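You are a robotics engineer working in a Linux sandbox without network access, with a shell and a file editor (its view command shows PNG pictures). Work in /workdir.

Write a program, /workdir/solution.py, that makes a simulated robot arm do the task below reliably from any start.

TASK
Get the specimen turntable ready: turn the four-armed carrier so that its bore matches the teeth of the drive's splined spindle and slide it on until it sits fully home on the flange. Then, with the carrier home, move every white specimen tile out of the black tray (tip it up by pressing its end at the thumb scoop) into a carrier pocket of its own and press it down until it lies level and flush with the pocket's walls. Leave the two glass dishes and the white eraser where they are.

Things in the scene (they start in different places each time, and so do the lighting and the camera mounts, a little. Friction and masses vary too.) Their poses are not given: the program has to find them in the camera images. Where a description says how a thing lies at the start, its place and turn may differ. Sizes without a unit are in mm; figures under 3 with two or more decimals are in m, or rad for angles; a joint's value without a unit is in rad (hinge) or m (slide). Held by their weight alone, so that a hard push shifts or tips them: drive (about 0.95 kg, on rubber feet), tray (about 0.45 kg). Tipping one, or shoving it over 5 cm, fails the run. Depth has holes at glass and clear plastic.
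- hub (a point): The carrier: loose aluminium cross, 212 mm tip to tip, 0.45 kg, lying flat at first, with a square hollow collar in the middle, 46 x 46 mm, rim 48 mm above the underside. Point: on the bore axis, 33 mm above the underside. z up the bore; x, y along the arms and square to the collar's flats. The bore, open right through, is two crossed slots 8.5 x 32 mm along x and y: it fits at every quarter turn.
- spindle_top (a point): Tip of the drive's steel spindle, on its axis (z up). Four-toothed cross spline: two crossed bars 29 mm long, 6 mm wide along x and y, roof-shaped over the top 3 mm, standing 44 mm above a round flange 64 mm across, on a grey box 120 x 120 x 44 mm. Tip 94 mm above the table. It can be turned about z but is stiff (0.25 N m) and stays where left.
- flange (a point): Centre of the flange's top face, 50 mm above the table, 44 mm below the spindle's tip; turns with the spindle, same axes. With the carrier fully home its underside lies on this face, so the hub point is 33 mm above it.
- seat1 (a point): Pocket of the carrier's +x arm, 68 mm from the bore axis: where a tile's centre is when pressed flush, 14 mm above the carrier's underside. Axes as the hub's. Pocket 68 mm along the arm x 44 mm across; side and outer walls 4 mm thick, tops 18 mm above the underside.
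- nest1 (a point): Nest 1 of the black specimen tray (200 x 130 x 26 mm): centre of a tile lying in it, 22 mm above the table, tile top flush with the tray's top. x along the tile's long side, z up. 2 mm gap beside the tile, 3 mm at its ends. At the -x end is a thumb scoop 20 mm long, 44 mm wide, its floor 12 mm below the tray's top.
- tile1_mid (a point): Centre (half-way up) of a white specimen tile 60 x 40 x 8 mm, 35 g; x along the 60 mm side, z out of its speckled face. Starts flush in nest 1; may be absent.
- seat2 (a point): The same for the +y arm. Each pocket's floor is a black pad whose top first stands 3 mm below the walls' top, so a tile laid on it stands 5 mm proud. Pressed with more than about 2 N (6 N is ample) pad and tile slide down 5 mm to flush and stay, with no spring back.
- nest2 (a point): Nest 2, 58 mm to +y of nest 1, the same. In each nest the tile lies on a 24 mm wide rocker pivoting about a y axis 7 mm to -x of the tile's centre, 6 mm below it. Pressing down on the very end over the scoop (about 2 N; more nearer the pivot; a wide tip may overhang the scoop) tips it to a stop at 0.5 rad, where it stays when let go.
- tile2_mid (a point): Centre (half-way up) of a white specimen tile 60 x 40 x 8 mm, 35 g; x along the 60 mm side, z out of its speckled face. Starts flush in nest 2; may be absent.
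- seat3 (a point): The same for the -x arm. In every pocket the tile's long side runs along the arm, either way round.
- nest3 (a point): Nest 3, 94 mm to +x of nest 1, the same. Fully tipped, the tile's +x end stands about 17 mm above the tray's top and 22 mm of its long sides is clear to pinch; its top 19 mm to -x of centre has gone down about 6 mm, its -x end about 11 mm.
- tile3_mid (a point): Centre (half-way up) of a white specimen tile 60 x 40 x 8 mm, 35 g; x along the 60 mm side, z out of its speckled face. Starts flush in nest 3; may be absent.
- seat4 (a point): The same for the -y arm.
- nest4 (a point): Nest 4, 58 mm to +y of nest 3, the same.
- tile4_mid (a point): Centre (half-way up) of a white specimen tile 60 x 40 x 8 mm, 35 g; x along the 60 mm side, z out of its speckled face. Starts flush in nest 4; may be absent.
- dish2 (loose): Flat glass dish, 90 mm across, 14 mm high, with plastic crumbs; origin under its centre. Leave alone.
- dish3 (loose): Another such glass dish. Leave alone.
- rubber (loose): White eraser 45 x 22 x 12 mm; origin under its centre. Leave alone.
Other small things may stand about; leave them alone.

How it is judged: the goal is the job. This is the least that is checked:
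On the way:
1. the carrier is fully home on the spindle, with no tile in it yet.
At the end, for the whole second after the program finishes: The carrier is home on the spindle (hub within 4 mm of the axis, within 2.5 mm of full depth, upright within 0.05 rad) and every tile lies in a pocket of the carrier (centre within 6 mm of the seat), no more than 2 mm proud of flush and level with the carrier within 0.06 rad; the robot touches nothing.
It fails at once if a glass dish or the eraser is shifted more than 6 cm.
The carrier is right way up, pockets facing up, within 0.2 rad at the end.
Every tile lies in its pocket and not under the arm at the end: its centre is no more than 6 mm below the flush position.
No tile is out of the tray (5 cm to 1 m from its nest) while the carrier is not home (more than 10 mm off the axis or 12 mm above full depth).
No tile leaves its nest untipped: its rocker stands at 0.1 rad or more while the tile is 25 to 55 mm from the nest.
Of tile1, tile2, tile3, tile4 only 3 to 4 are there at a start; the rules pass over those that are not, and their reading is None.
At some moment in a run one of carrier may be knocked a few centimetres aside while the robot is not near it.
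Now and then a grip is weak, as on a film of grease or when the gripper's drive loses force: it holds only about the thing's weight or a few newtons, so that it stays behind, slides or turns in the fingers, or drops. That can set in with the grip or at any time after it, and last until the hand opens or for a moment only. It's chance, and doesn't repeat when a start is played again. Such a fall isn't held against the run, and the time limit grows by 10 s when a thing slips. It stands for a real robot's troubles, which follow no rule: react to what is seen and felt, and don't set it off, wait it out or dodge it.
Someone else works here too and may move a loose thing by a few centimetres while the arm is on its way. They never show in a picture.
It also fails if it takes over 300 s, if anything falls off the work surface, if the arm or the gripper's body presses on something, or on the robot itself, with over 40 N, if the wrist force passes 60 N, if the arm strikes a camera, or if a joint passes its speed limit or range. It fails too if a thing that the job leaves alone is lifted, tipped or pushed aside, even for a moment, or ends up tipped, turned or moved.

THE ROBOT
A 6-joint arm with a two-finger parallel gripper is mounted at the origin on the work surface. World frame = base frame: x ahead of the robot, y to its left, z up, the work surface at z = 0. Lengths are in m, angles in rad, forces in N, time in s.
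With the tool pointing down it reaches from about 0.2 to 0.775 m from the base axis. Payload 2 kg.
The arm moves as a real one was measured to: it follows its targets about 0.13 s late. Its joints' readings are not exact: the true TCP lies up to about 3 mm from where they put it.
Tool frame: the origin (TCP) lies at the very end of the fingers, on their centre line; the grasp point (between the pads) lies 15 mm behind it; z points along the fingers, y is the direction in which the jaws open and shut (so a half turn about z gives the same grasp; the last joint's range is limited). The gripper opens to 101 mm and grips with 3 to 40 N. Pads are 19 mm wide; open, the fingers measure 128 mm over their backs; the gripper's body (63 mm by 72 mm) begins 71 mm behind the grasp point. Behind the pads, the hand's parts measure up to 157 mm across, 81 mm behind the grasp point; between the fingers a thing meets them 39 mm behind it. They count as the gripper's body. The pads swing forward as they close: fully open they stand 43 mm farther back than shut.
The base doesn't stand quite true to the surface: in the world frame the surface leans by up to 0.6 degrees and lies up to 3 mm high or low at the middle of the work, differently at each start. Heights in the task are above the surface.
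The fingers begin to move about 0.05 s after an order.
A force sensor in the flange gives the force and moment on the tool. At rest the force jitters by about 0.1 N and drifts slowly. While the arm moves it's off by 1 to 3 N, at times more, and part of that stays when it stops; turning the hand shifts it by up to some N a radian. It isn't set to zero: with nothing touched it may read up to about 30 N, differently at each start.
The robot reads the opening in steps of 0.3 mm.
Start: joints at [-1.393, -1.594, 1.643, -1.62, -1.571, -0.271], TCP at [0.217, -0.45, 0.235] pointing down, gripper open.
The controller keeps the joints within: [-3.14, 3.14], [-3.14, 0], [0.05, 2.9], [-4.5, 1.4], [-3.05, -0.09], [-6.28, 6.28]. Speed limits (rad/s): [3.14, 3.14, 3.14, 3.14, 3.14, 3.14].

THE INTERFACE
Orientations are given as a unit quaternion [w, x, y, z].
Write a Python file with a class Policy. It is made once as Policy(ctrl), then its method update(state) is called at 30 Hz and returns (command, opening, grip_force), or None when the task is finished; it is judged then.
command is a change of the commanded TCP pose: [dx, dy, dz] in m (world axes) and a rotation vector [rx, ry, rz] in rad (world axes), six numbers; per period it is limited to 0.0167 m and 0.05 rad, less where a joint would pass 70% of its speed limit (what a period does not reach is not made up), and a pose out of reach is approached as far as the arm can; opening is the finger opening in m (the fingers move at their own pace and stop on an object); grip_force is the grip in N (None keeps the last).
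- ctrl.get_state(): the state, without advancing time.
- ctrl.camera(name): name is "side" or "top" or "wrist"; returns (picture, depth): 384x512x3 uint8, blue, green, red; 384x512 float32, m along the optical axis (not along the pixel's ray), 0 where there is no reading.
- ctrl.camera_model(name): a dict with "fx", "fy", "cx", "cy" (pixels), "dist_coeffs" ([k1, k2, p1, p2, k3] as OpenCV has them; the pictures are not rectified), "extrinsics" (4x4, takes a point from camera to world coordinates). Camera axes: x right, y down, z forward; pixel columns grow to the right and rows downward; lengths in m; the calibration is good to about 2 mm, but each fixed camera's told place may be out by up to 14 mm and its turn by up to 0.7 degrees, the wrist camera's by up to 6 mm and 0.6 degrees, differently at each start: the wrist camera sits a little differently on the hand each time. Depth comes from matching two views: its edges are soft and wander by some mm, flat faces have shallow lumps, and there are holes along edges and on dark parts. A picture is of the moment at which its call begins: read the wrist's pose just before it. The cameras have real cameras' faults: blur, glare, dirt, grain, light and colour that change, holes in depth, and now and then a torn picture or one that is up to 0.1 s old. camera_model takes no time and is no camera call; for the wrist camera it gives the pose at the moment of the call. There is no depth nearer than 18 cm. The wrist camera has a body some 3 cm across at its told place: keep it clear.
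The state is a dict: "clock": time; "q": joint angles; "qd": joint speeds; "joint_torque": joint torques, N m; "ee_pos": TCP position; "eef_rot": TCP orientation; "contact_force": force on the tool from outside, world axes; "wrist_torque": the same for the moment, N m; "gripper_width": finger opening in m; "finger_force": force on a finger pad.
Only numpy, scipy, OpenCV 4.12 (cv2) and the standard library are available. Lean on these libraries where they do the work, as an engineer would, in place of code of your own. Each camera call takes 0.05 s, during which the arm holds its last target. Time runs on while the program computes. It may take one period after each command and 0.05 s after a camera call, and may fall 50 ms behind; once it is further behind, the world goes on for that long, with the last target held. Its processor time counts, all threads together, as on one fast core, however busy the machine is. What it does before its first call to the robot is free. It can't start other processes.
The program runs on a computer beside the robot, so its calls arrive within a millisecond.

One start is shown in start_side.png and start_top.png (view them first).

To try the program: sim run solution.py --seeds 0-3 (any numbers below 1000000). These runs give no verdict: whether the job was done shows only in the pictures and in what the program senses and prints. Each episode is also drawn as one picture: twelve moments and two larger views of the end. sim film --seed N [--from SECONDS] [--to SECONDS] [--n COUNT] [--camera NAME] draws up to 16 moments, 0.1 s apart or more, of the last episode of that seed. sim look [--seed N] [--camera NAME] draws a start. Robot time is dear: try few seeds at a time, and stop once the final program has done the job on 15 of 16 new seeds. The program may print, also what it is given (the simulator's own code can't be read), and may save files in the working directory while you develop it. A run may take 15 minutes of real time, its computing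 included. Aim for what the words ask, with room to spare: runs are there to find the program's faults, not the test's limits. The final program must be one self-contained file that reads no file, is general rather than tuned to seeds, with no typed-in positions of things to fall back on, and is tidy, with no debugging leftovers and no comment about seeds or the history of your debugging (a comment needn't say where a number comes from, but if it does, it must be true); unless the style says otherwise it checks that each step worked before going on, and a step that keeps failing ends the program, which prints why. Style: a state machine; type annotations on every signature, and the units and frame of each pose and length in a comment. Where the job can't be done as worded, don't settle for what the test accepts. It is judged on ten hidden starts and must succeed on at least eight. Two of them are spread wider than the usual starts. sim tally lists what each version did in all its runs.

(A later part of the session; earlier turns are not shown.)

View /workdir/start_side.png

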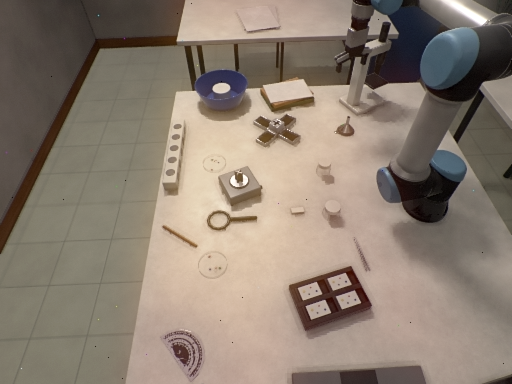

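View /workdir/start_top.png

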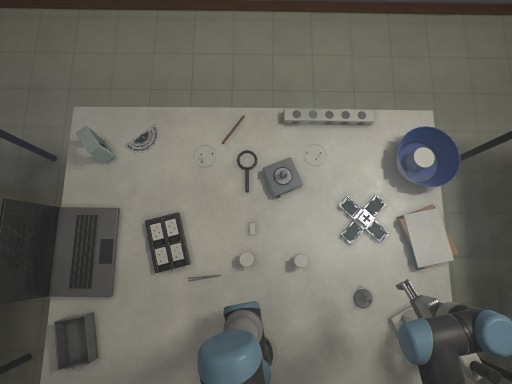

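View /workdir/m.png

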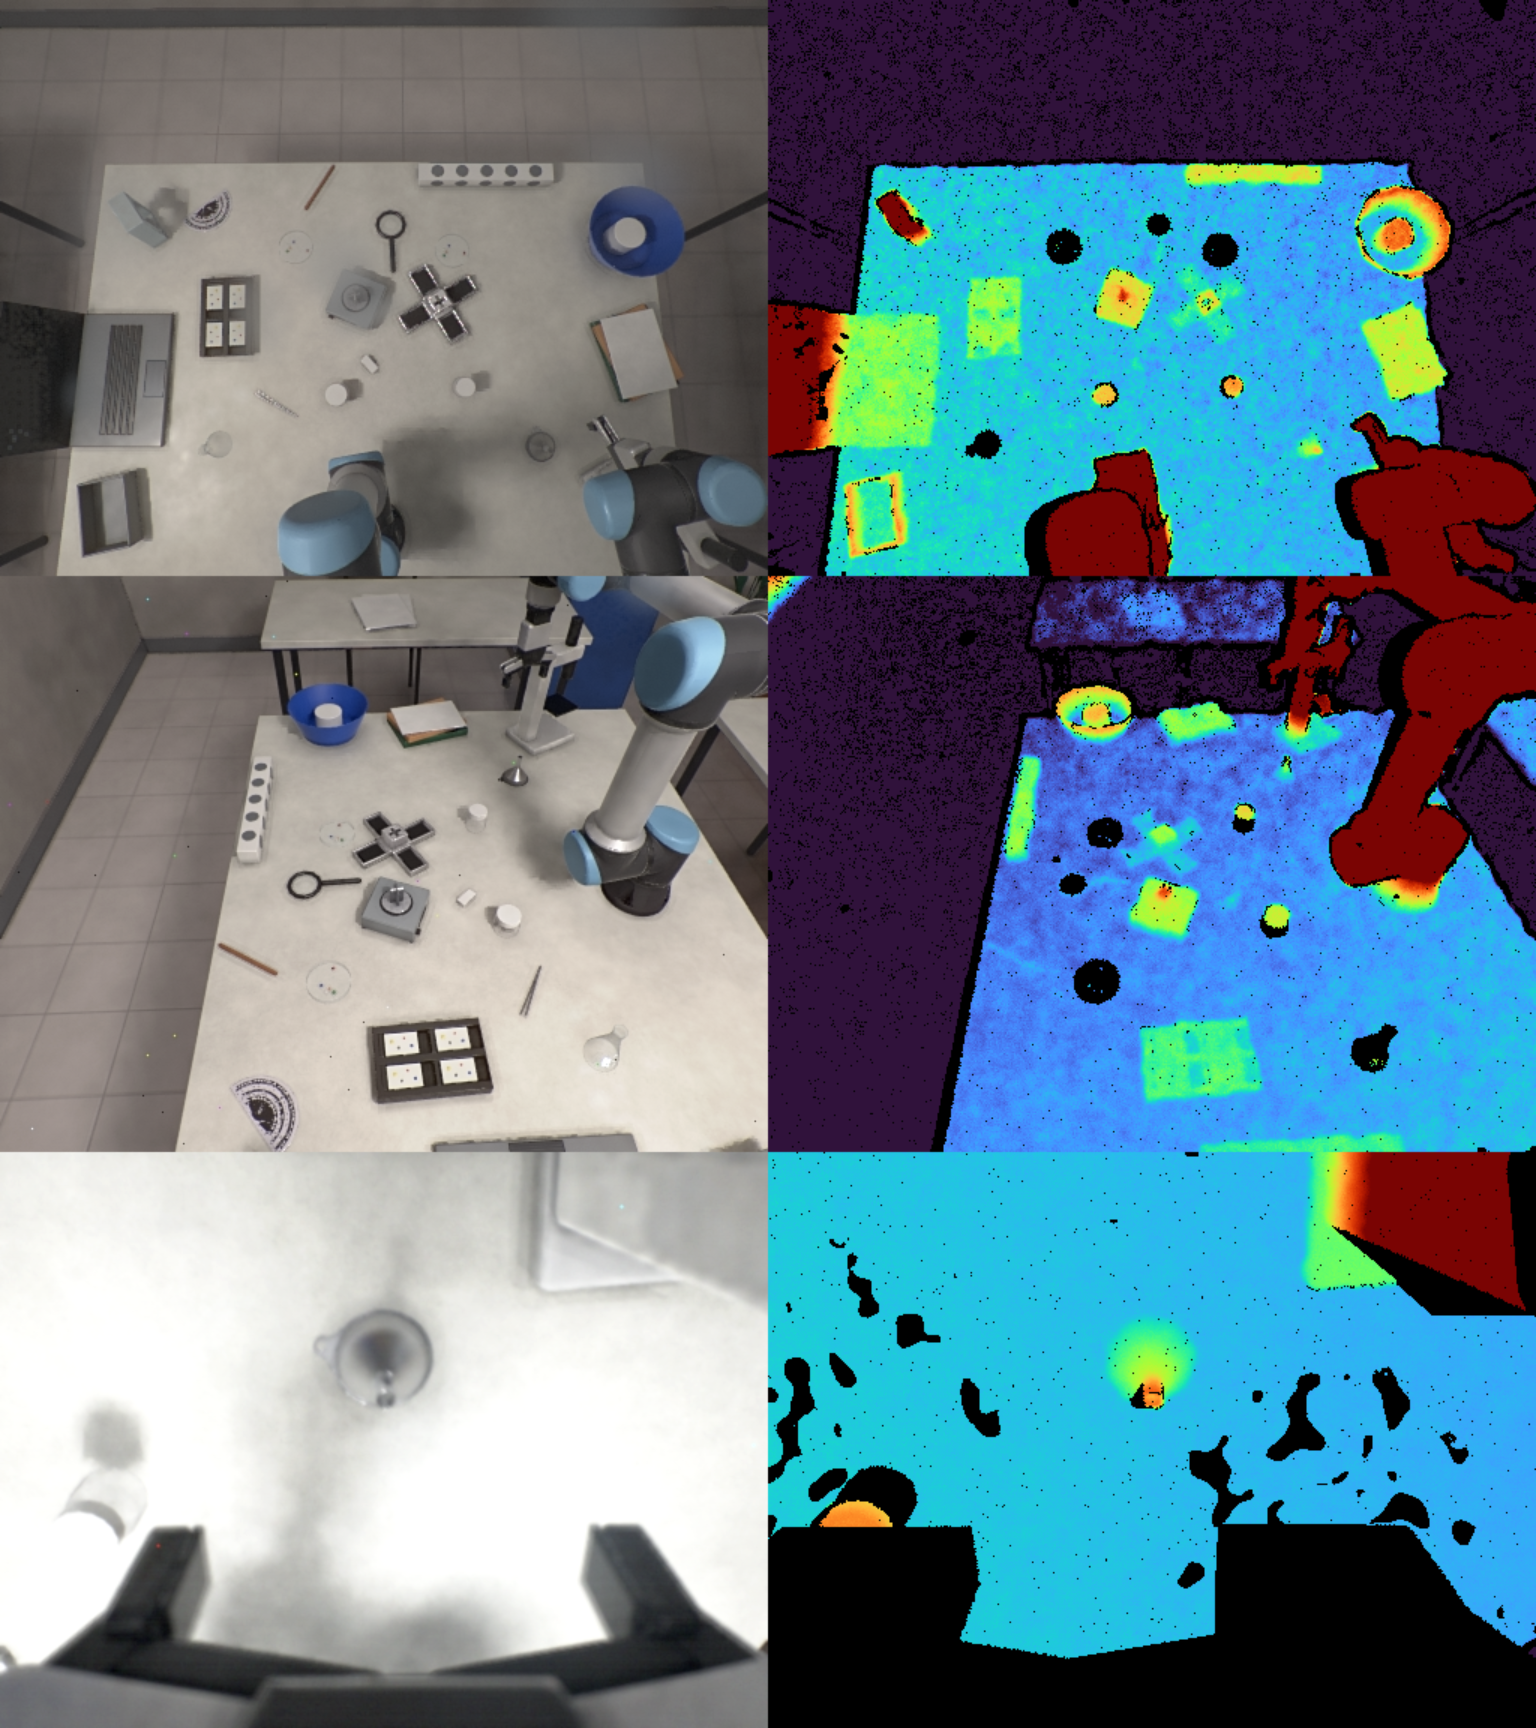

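```bash
cd /workdir; cat > base.py <<'E'
import numpy as np, cv2, pickle, time
from scipy.spatial.transform import Rotation as Rot
np.set_printoptions(precision=4,suppress=True,linewidth=150)
def Kof(m): return np.array([[m['fx'],0,m['cx']],[0,m['fy'],m['cy']],[0,0,1]])
def rays(m):
    uv=np.stack(np.meshgrid(np.arange(512.),np.arange(384.)),-1).reshape(-1,1,2)
    r=cv2.undistortPoints(uv,Kof(m),m['dist_coeffs']).reshape(384,512,2)
    return np.dstack([r,np.ones((384,512))])
def coarse(m,im,d):
    T=m['extrinsics'];P=((rays(m)*d[...,None])@T[:3,:3].T+T[:3,3])[d>0]
    P=P[(P[:,0]>.15)&(P[:,0]<.85)&(abs(P[:,1])<.55)]
    A=np.c_[P[:,:2],np.ones(len(P))];c=np.array([0,0,np.median(P[:,2])])
    for t in (.02,.01,.006,.005):
        k=abs(P[:,2]-A@c)<t;c=np.linalg.lstsq(A[k],P[k,2],rcond=None)[0]
    h=np.clip(P[:,2]-A@c,-.02,.1);g=.005
    i=((P[:,0]-.15)/g).astype(int);j=((P[:,1]+.55)/g).astype(int)
    S=np.zeros((220,140),'f4');N=S.copy();np.add.at(S,(j,i),h);np.add.at(N,(j,i),1)
    H=cv2.GaussianBlur(S,(0,0),.7)/(cv2.GaussianBlur(N,(0,0),.7)+1e-3)*1000
    X,Y=np.meshgrid(np.arange(-28,29)*5.,np.arange(-28,29)*5.)
    out={}
    for n in ('carrier','drive','tray'):
        best=[]
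        for a in np.radians(np.arange(0,180 if n=='tray' else 90,6)):
            x=abs(X*np.cos(a)+Y*np.sin(a));y=abs(-X*np.sin(a)+Y*np.cos(a));hi=np.maximum(x,y);lo=np.minimum(x,y)
            if n=='tray': t=24.*((x<100)&(y<65));k=(x<118)&(y<83)
            elif n=='drive': t=44.*(hi<60)+6*(np.hypot(x,y)<32)+30*(hi<10);k=hi<80
            else: t=15.*((hi<106)&(lo<26))+25*(hi<23);k=np.hypot(x,y)<120
            r=cv2.matchTemplate(H,cv2.GaussianBlur(t.astype('f4'),(0,0),1),cv2.TM_SQDIFF,mask=k.astype('f4'))/(t*t).sum()
            v,_,l,_=cv2.minMaxLoc(r);best.append((v,.15+(l[0]+28.5)*g,-.55+(l[1]+28.5)*g,a))
        out[n]=min(best)
    return out
def down(yaw): return Rot.from_euler('z',yaw)*Rot.from_euler('x',np.pi)
class Base:
    def __init__(s,c): s.c=c;s.g=s.main();s.op=.101;s.f=20;s.p=None;s.log=[]
    def update(s,st):
        s.st=st
        if s.p is None: s.p=st['ee_pos'].copy();s.R=Rot.from_quat(st['eef_rot'],scalar_first=True)
        p,R=s.p.copy(),s.R
        s.log.append((st,p))
        try: next(s.g)
        except StopIteration: return None
        return np.r_[s.p-p,(s.R*R.inv()).as_rotvec()],s.op,s.f
    def wait(s,t):
        for _ in range(int(t*30)): yield
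    def move(s,p,R=None,v=.25,w=.45):
        R=s.R if R is None else R
        p0,R0=s.p.copy(),s.R;d=np.array(p)-p0;rv=(R*R0.inv()).as_rotvec()
        n=int(30*max(np.linalg.norm(d)/v,np.linalg.norm(rv)/.9,.3))
        for i in range(1,n+1):
            u=i/n;u=u*u*(3-2*u);s.p=p0+u*d;s.R=Rot.from_rotvec(rv*u)*R0;yield
        yield from s.wait(w)
    def snap(s,n='wrist'):
        st=s.c.get_state();m=s.c.camera_model(n);return (m,*s.c.camera(n),st)
E
cat > p1b.py <<'E'
class Policy(Base):
    def main(s):
        o={'top':s.snap('top'),'side':s.snap('side'),'w':[]}
        C=coarse(*o['top'][:3]);print(C);o['C']=C
        yield from s.move([.35,-.3,.25],down(-1))
        for n,z,yaws in (('carrier',.02,(-1.57,0,1.57)),('drive',.06,(1.57,0,-1.57)),('tray',.025,(-1.57,0,1.57))):
            for y in yaws:
              for h in ((.1,) if y else (.1,.055)):
                R=down(y);p=np.array([C[n][1],C[n][2],z+h])+R.apply([(h-.037)*.47-.015,0,0])
                if y==yaws[0]: yield from s.move([p[0],p[1],.17],R,w=0)
                yield from s.move(p,R)
                o['w'].append((n,s.snap()));print(n,s.st['ee_pos']-s.p,s.st['contact_force'],s.st['q'])
            yield from s.move([p[0],p[1],.17],R,w=0)
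        for w in (.07,.046,.04,0):
            s.op=w;yield from s.wait(1.);o['w'].append(('f',s.snap()))
        o['log']=s.log
        pickle.dump(o,open('d/w_%d.pkl'%(time.time()*1000),'wb'))
E
cat base.py p1b.py > p1.py; time sim run p1.py --seeds 0-2; ls d
```

```text
seed 0: ran (29.04 s, 0.14 s of it while the program computed)
  peaks (forces smoothed over 0.04 s; joint_speed as a share of its limit): {'wrist_N': 1.57, 'joint_speed': 0.48}
  printed:
    {'carrier': (0.07848203635445324, 0.5575, -0.16750000000000004, np.float64(0.5235987755982988)), 'drive': (0.035182676695766676, 0.5725, 0.04249999999999998, np.float64(1.1519173063162575)), 'tray': (0.07178857693403447, 0.5325, 0.37749999999999995, np.float64(0.10471975511965978))}
    carrier [-0. -0.  0.] [  9.7078   9.1252 -18.0097] [-0.5462 -1.3363  1.6551 -1.8895 -1.5708  1.0238]
    carrier [-0. -0.  0.] [ -4.3386   6.4414 -17.6825] [-0.5115 -1.3142  1.6268 -1.8835 -1.5708 -0.5115]
    carrier [ 0. -0.  0.] [ -3.7751   7.1456 -17.8657] [-0.53   -1.3209  1.759  -2.0088 -1.5708 -0.53  ]
    carrier [ 0. -0.  0.] [ -1.8276  -6.2869 -17.9916] [-0.5016 -1.3557  1.6794 -1.8945 -1.5708 -2.0715]
    drive [-0. -0.  0.] [ -1.8742  -6.2013 -17.4552] [-0.1356 -1.3877  1.6125 -1.7956 -1.5708 -1.7056]
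    drive [0. 0. 0.] [ -4.4454   7.5487 -17.7685] [-0.1574 -1.3563  1.5742 -1.7887 -1.5708 -0.1575]
    drive [0. 0. 0.] [ -3.9343   7.0483 -17.4585] [-0.1634 -1.3761  1.7181 -1.9127 -1.5708 -0.1634]
    drive [ 0. -0.  0.] [  9.073    8.6283 -18.1311] [-0.1873 -1.3928  1.6186 -1.7966 -1.5708  1.3827]
    tray [-0.  0.  0.] [  8.9664   9.6204 -17.3947] [ 0.3887 -1.2058  1.4677 -1.8326 -1.5708  1.9587]
    tray [-0. -0.  0.] [ -3.9816   6.9353 -17.6672] [ 0.401  -1.1581  1.3998 -1.8125 -1.5708  0.4011]
    tray [ 0. -0.  0.] [ -3.8875   7.0593 -17.5151] [ 0.414  -1.1662  1.5318 -1.9364 -1.5708  0.414 ]
    tray [ 0. -0.  0.] [ -1.9113  -6.4152 -17.6493] [ 0.4307 -1.1662  1.4114 -1.8161 -1.5708 -1.1393]
seed 1: ran (29.77 s, 0.13 s of it while the program computed)
  peaks (forces smoothed over 0.04 s; joint_speed as a share of its limit): {'wrist_N': 1.58, 'joint_speed': 0.42}
  printed:
    {'carrier': (0.078637735610815, 0.49250000000000005, 0.22249999999999992, np.float64(1.361356816555577)), 'drive': (0.02158394312721315, 0.6025, 0.022499999999999964, np.float64(0.4188790204786391)), 'tray': (0.06608522423100785, 0.5475, -0.19250000000000006, np.float64(0.5235987755982988))}
    carrier [-0. -0.  0.] [ -0.8973 -10.827   -4.5434] [ 0.1461 -1.4568  1.7996 -1.9135 -1.5708  1.716 ]
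    carrier [-0.  0. -0.] [ 3.3822 -3.6853 -4.731 ] [ 0.1691 -1.412   1.7478 -1.9066 -1.5708  0.1691]
    carrier [-0.  0.  0.] [ 3.8488 -3.874  -4.4097] [ 0.176  -1.4142  1.8749 -2.0315 -1.5708  0.1759]
    carrier [ 0. -0. -0.] [-3.3428  1.4673 -4.8512] [ 0.201  -1.4287  1.7673 -1.9094 -1.5708 -1.3689]
    drive [ 0. -0.  0.] [-3.1985  0.7941 -4.2679] [-0.1623 -1.3209  1.5298 -1.7797 -1.5708 -1.7323]
    drive [-0. -0. -0.] [ 3.9865 -3.3294 -4.2647] [-0.1823 -1.2881  1.4874 -1.7701 -1.5708 -0.1824]
    drive [0. 0. 0.] [ 3.7104 -3.769  -4.4416] [-0.1889 -1.3099  1.6347 -1.8956 -1.5708 -0.1889]
    drive [ 0. -0.  0.] [ -1.277  -10.9475  -4.4565] [-0.2112 -1.3235  1.5331 -1.7804 -1.5708  1.3588]
    tray [-0.  0.  0.] [ -0.9093 -10.9708  -4.2498] [-0.5926 -1.3425  1.6496 -1.8777 -1.5708  0.9774]
    tray [-0. -0. -0.] [ 3.647  -4.5125 -4.2597] [-0.5574 -1.3223  1.6239 -1.8724 -1.5708 -0.5574]
    tray [0. 0. 0.] [ 4.2563 -3.7055 -3.9814] [-0.5774 -1.3297  1.7563 -1.9973 -1.5708 -0.5774]
    tray [-0.  0. -0.] [-3.2221  1.0723 -4.9326] [-0.5491 -1.365   1.6775 -1.8833 -1.5708 -2.119 ]
seed 2: ran (30.78 s, 0.15 s of it while the program computed)
  peaks (forces smoothed over 0.04 s; joint_speed as a share of its limit): {'wrist_N': 1.61, 'joint_speed': 0.42}; upsets: ['carrier was moved 19 mm at 3.6 s']
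  printed:
    {'carrier': (0.07178876832230055, 0.5725, 0.3075, np.float64(0.3141592653589793)), 'drive': (0.026378624160314456, 0.5575, 0.09749999999999992, np.float64(1.2566370614359172)), 'tray': (0.04993525613069458, 0.5575, -0.28750000000000003, np.float64(2.722713633111154))}
    carrier [-0.  0.  0.] [ -1.0928  -4.4578 -14.5737] [ 0.263  -1.2058  1.4809 -1.8459 -1.5708  1.833 ]
    carrier [ 0. -0.  0.] [ -0.6585  -1.7646 -15.3338] [ 0.2789 -1.1598  1.4154 -1.8264 -1.5708  0.2789]
    carrier [0. 0. 0.] [ -0.9161  -1.662  -15.2827] [ 0.2881 -1.1693  1.55   -1.9515 -1.5708  0.2881]
    carrier [ 0. -0.  0.] [ -3.9568  -1.1402 -15.3462] [ 0.307  -1.1735  1.4352 -1.8325 -1.5708 -1.2629]
    drive [-0.  0.  0.] [ -3.6593  -1.1947 -15.1664] [-0.0394 -1.4034  1.6313 -1.7987 -1.5708 -1.6094]
    drive [-0.  0.  0.] [ -0.3331  -1.4382 -15.4942] [-0.0642 -1.3759  1.5982 -1.7932 -1.5708 -0.0643]
    drive [-0. -0.  0.] [ -0.4674  -1.4667 -15.4391] [-0.0667 -1.3947  1.7406 -1.9167 -1.5708 -0.0667]
    drive [ 0. -0.  0.] [ -1.2111  -4.9639 -15.7249] [-0.0924 -1.4153  1.6454 -1.8008 -1.5708  1.4775]
    tray [-0.  0.  0.] [ -0.9894  -4.7935 -14.9708] [-0.7095 -1.2298  1.5011 -1.842  -1.5708  0.8605]
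    tray [-0. -0.  0.] [ -0.7524  -2.1001 -15.1145] [-0.6765 -1.2154  1.4812 -1.8365 -1.5708 -0.6765]
    tray [ 0. -0.  0.] [ -0.5303  -1.8683 -15.4085] [-0.6983 -1.2242  1.6147 -1.9613 -1.5708 -0.6983]
    tray [-0. -0. -0.] [ -3.8874  -1.553  -15.2636] [-0.6728 -1.2609  1.5434 -1.8533 -1.5708 -2.2427]
seed 0 drawn, picture: /workdir/pics/film_4_0.png
seed 1 drawn, picture: /workdir/pics/film_4_1.png
seed 2 drawn, picture: /workdir/pics/film_4_2.png
3 run
s_1799216253473.pkl
w_1799216430707.pkl
w_1799216431002.pkl
w_1799216433252.pkl

real	0m41.911s
user	0m0.026s
sys	0m0.019s
```

```bash
cd /workdir; cat > v1.py <<'E'
import pickle,glob,cv2,numpy as np
for k,f in enumerate(sorted(glob.glob('d/w_*'))):
    o=pickle.load(open(f,'rb'));I=[w[1][1] for w in o['w']]
    cv2.imwrite(f'm{k}.png',np.vstack([np.hstack(I[i:i+4]) for i in range(0,16,4)]))
    if k==0:
        from base import rays
        Z=[]
        for n,(m,im,d,st) in o['w']:
            T=m['extrinsics'];P=(rays(m)*d[...,None])@T[:3,:3].T+T[:3,3]
            z=cv2.applyColorMap(np.clip((P[...,2]+.01)/(.115 if n=='drive' else .065)*255,0,255).astype('uint8'),cv2.COLORMAP_TURBO);z[d==0]=0;Z.append(z)
        cv2.imwrite(f'm.png',np.vstack([np.hstack(Z[i:i+4]) for i in range(0,16,4)]))
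E
python3 v1.py
```

View /workdir/m0.png

View /workdir/m.png

View /workdir/m1.png

View /workdir/m2.png

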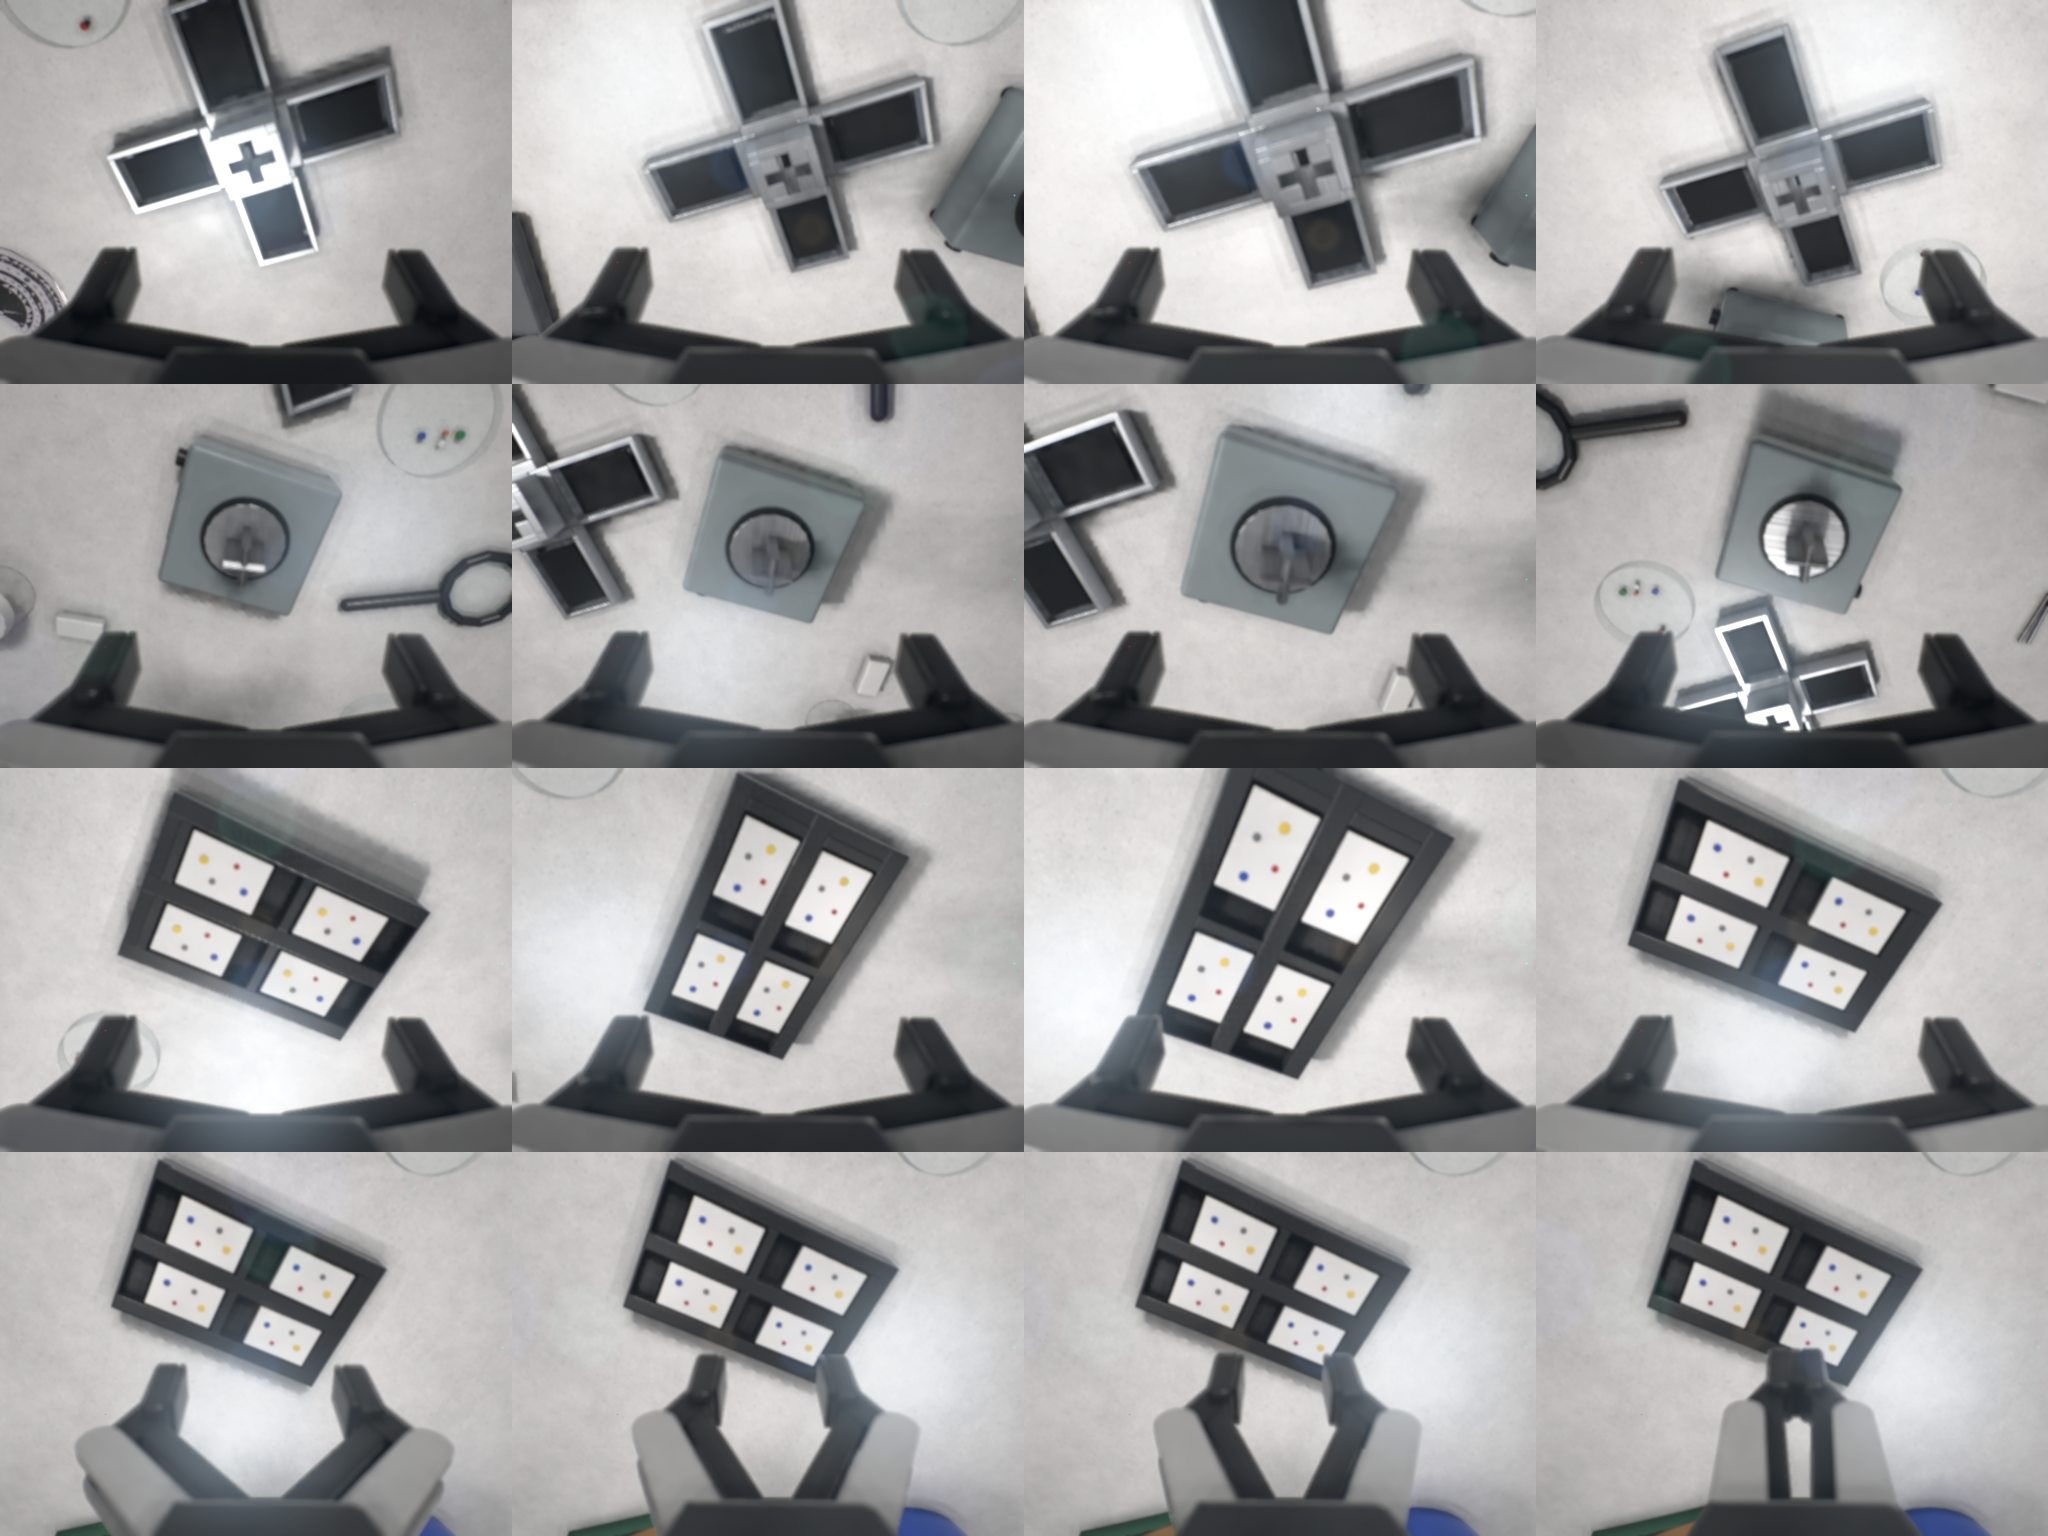

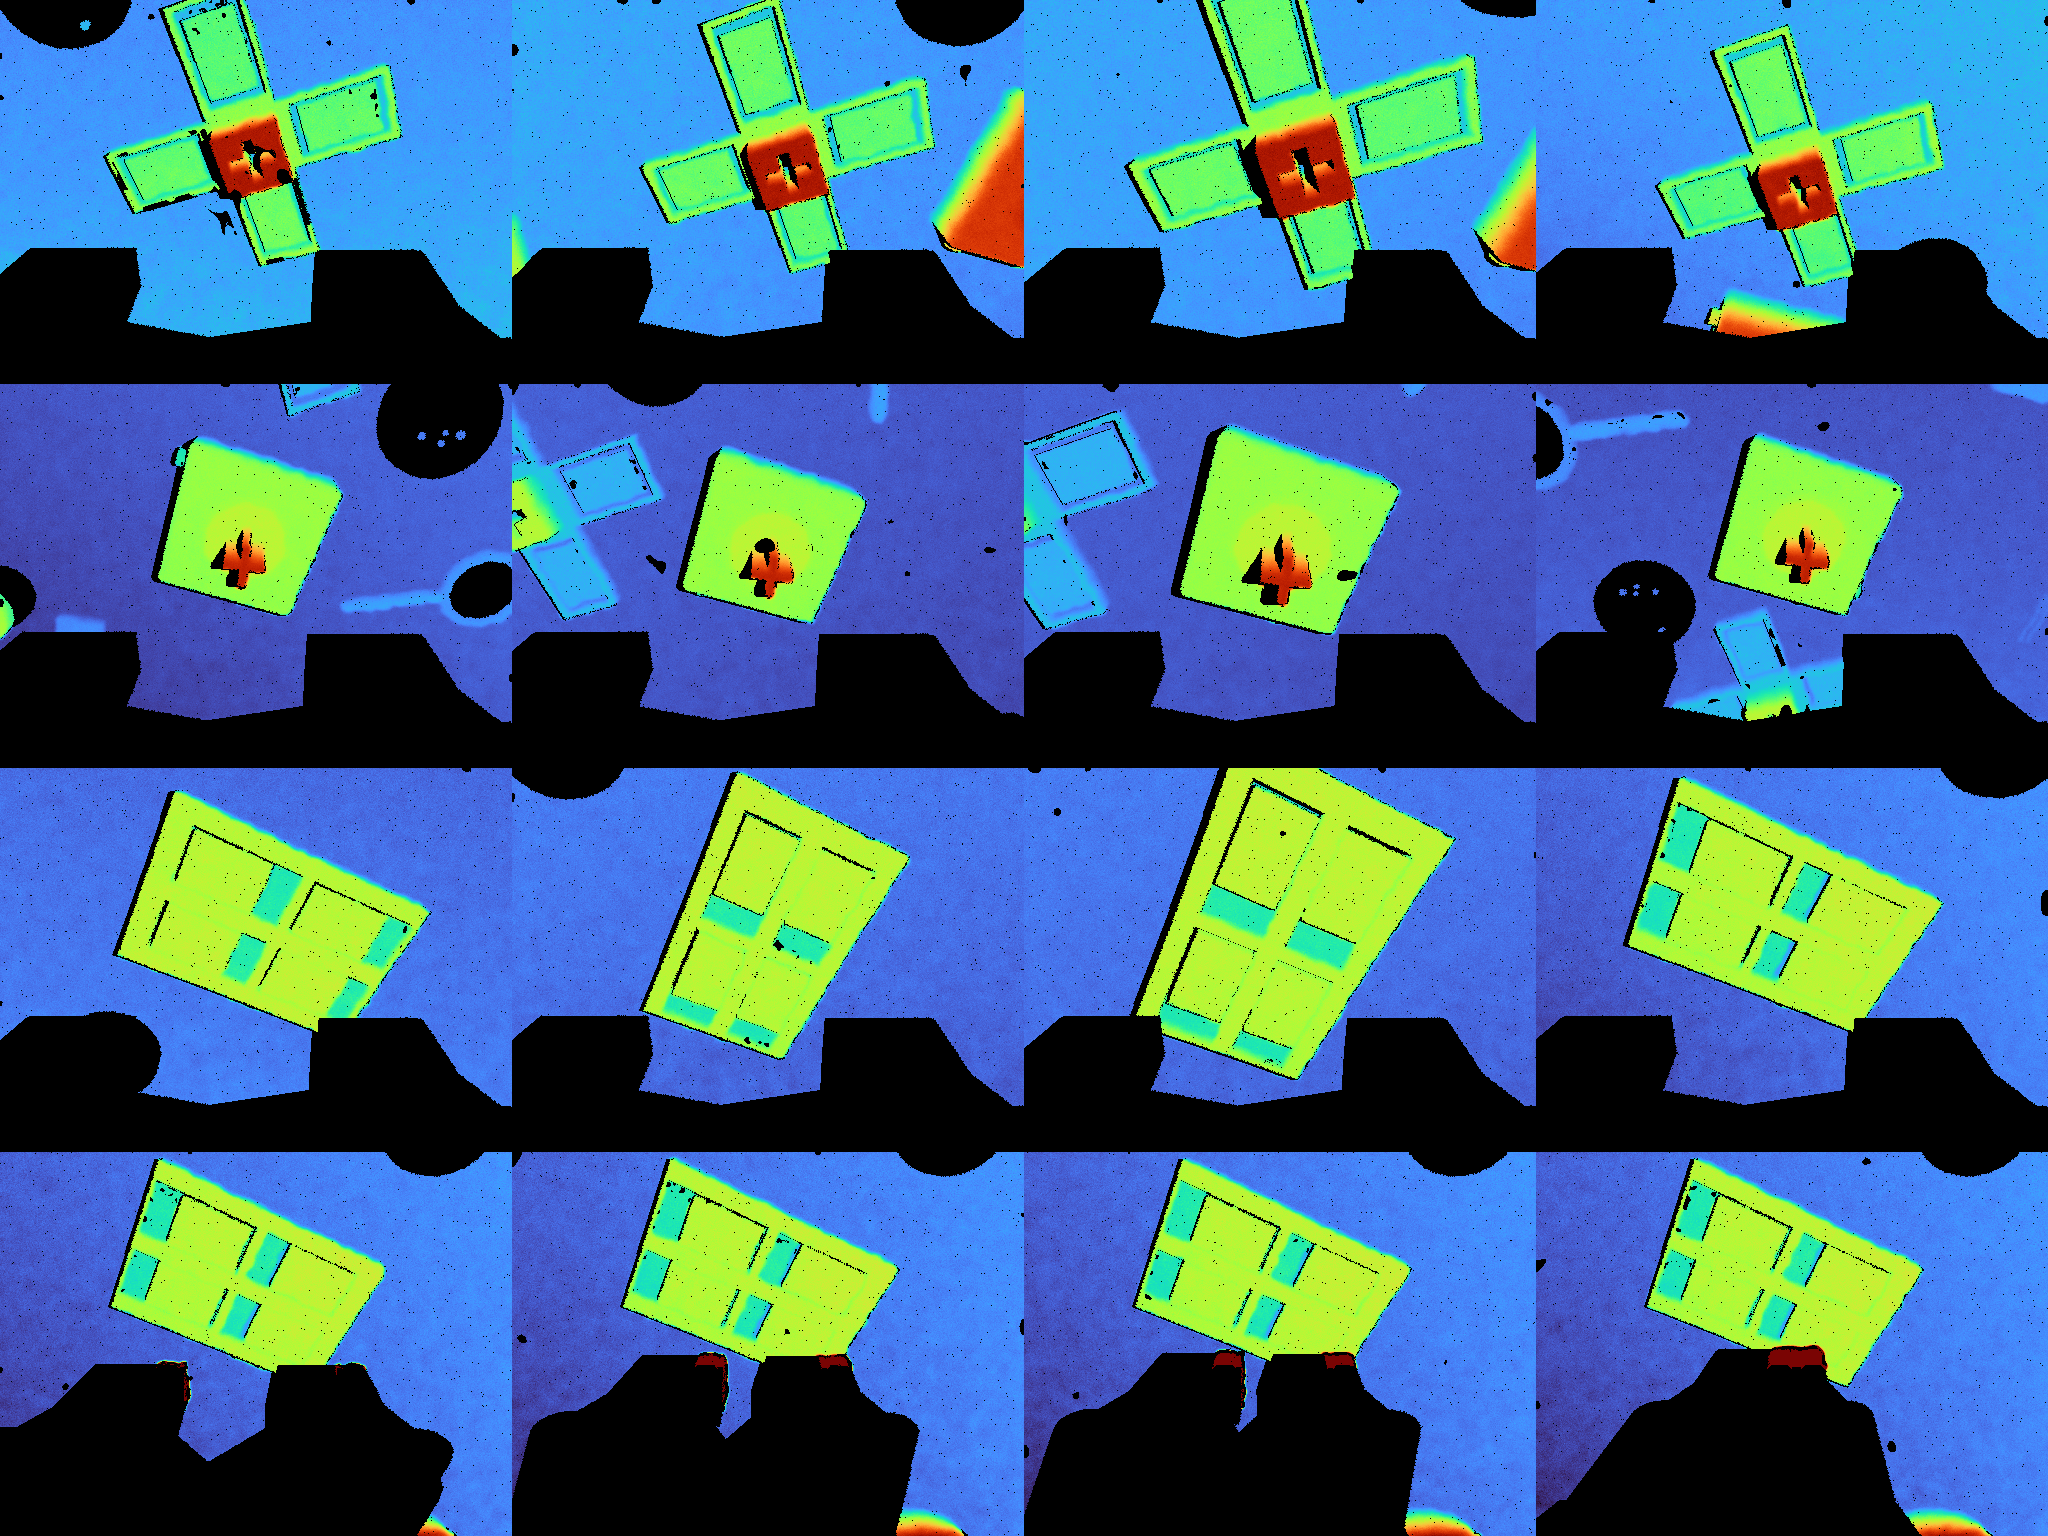

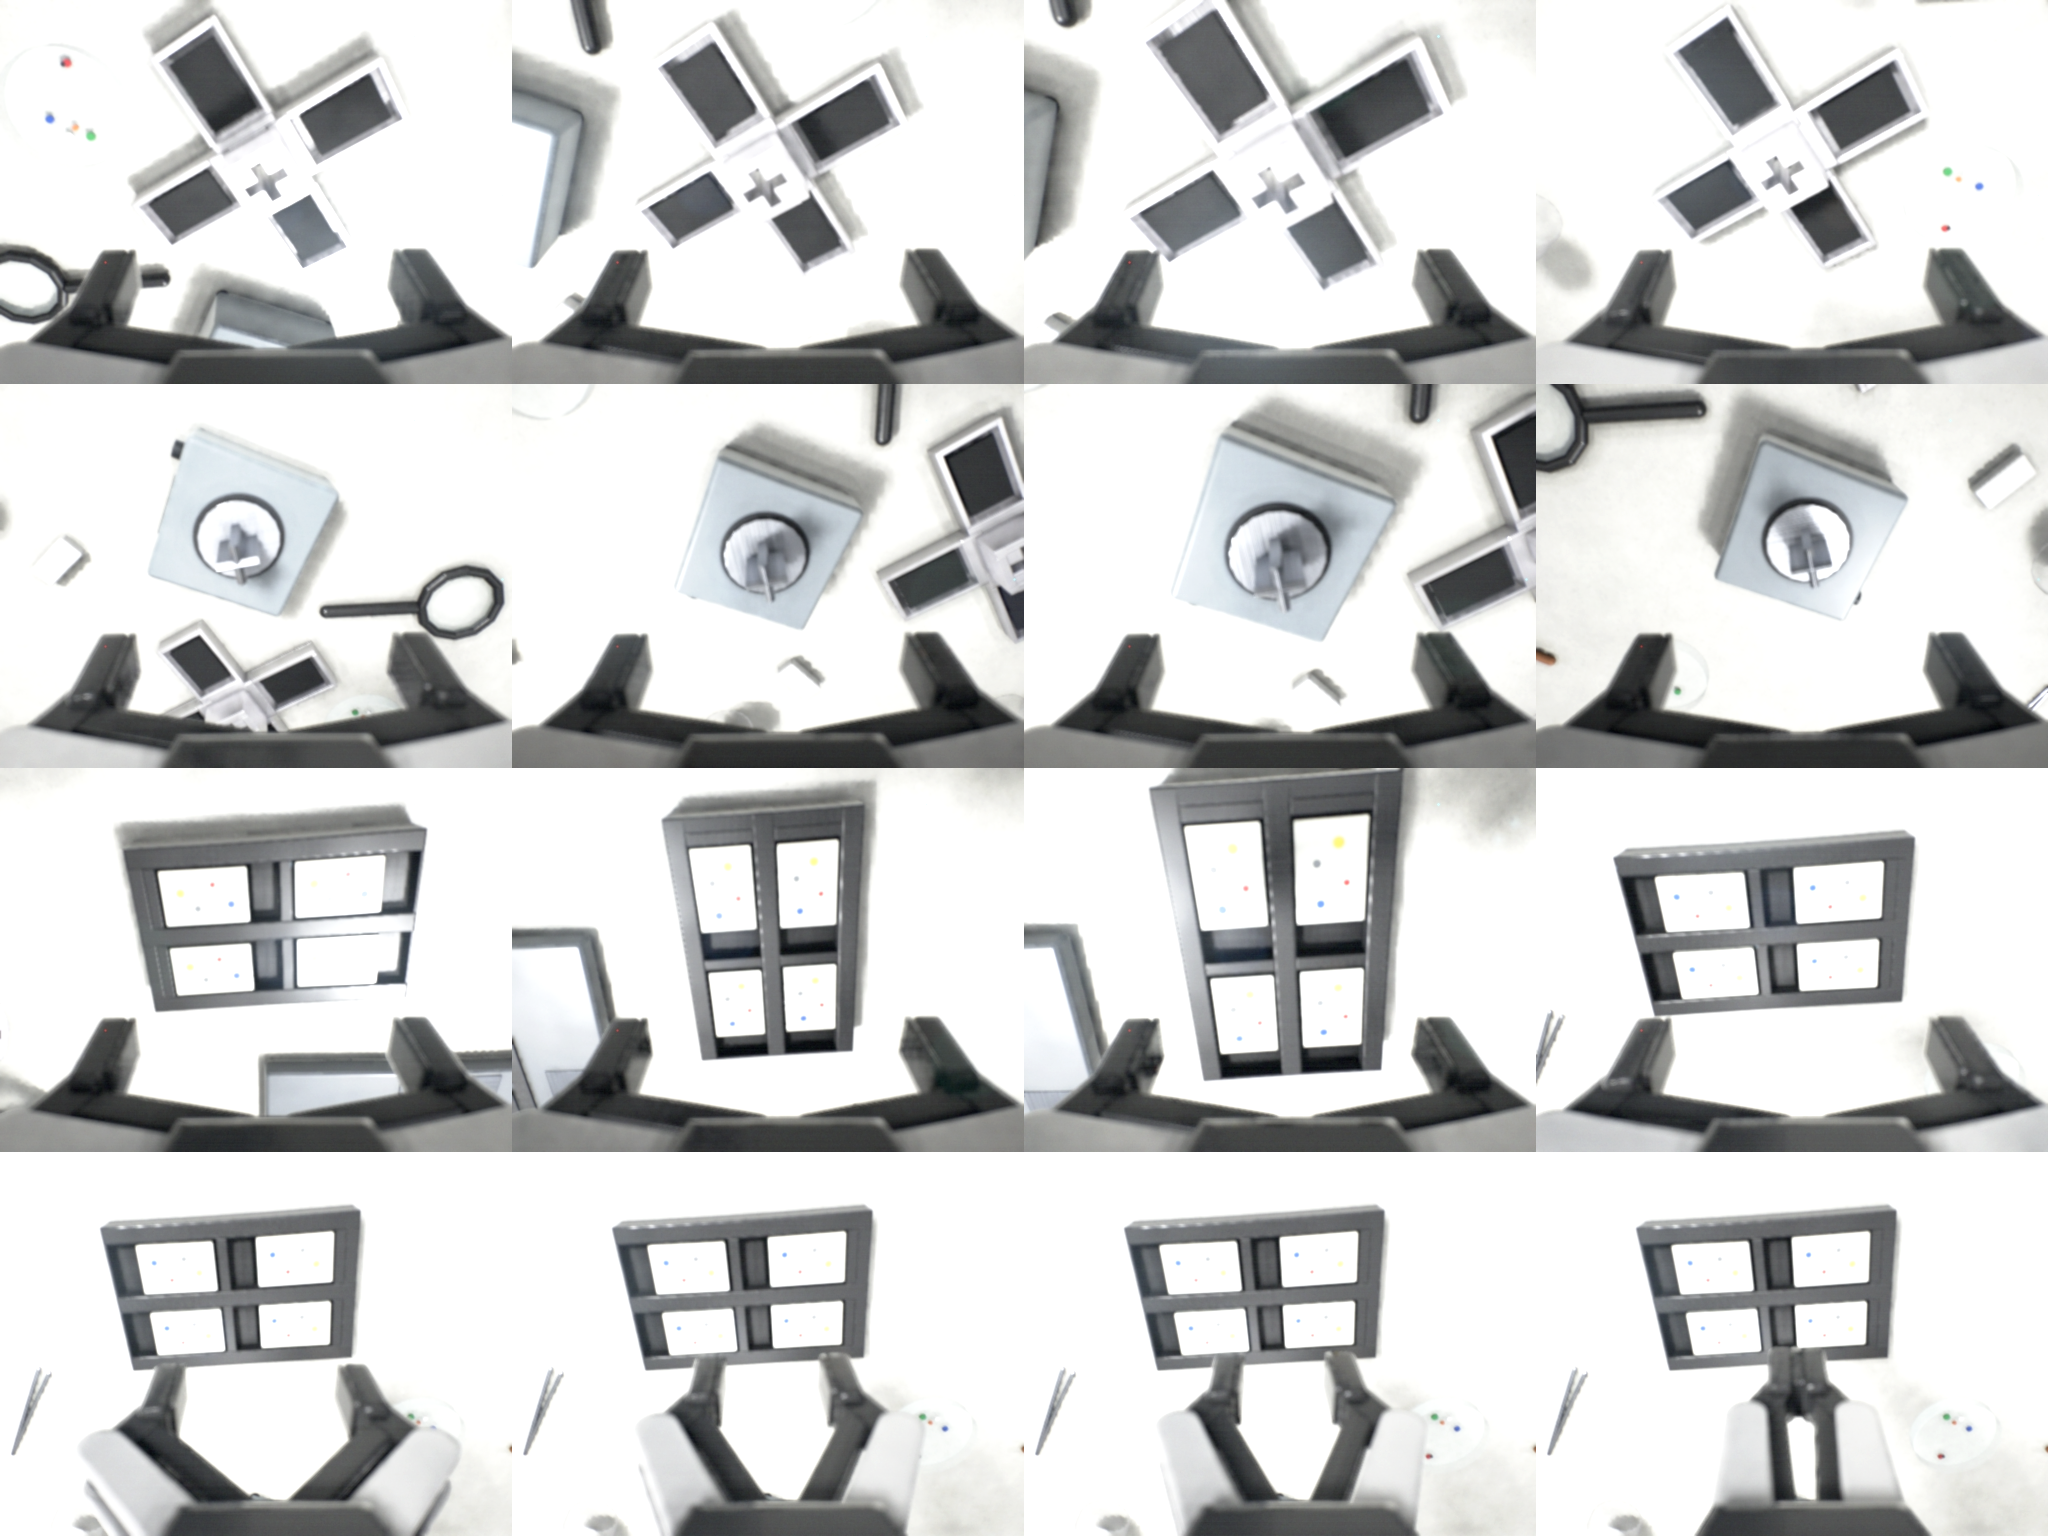

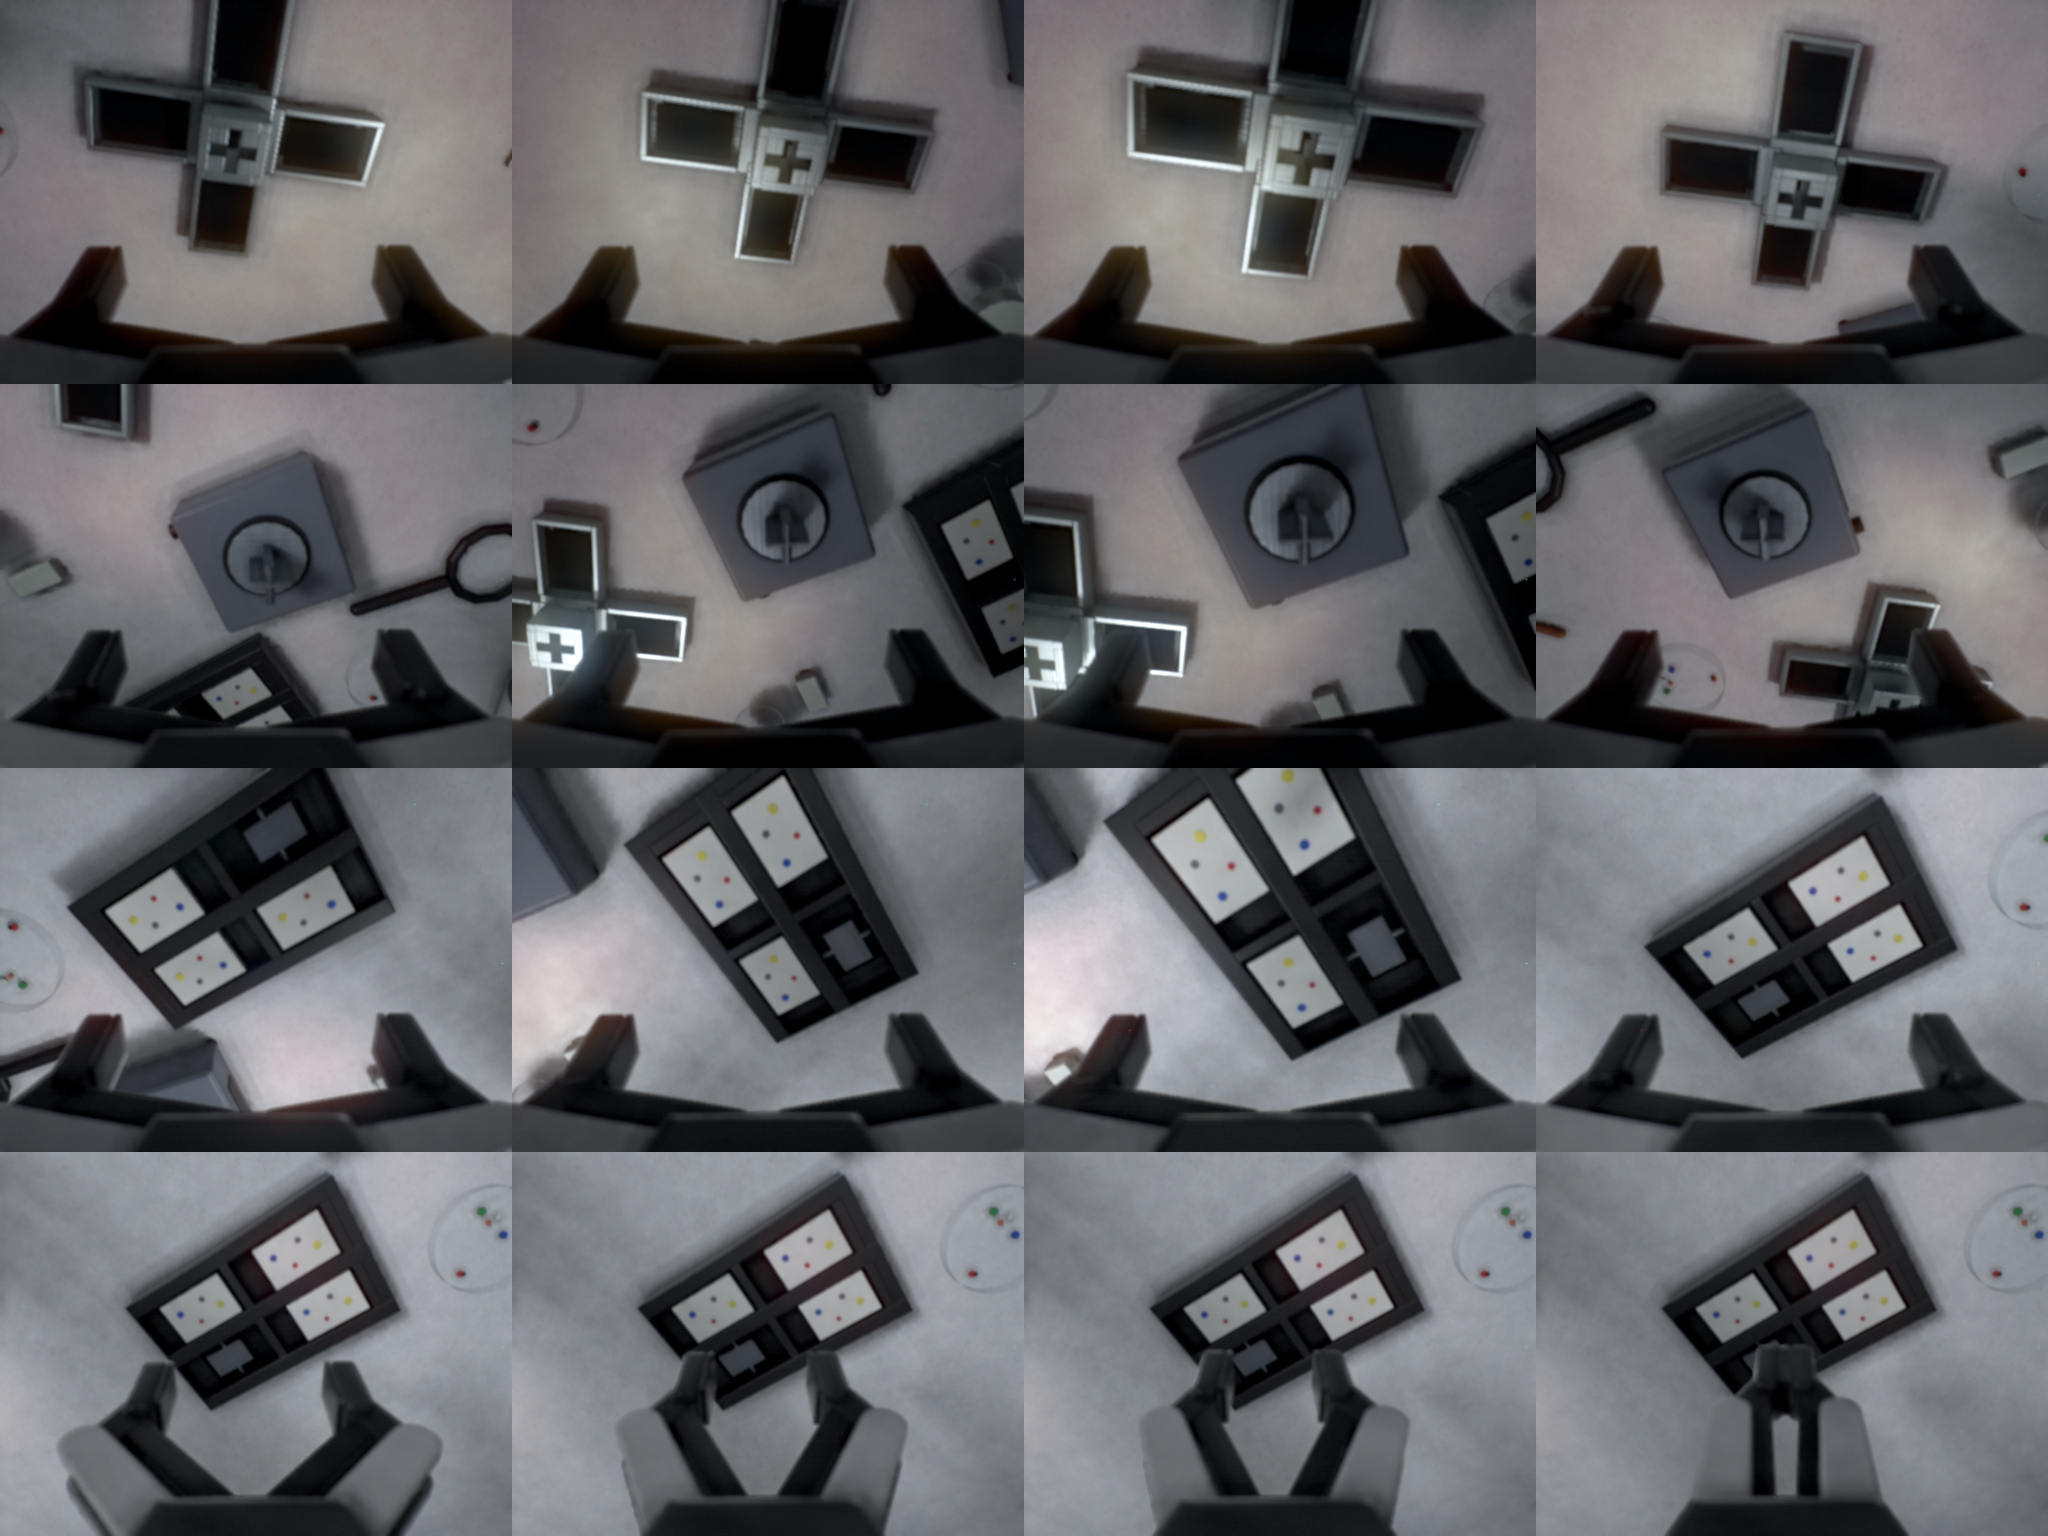

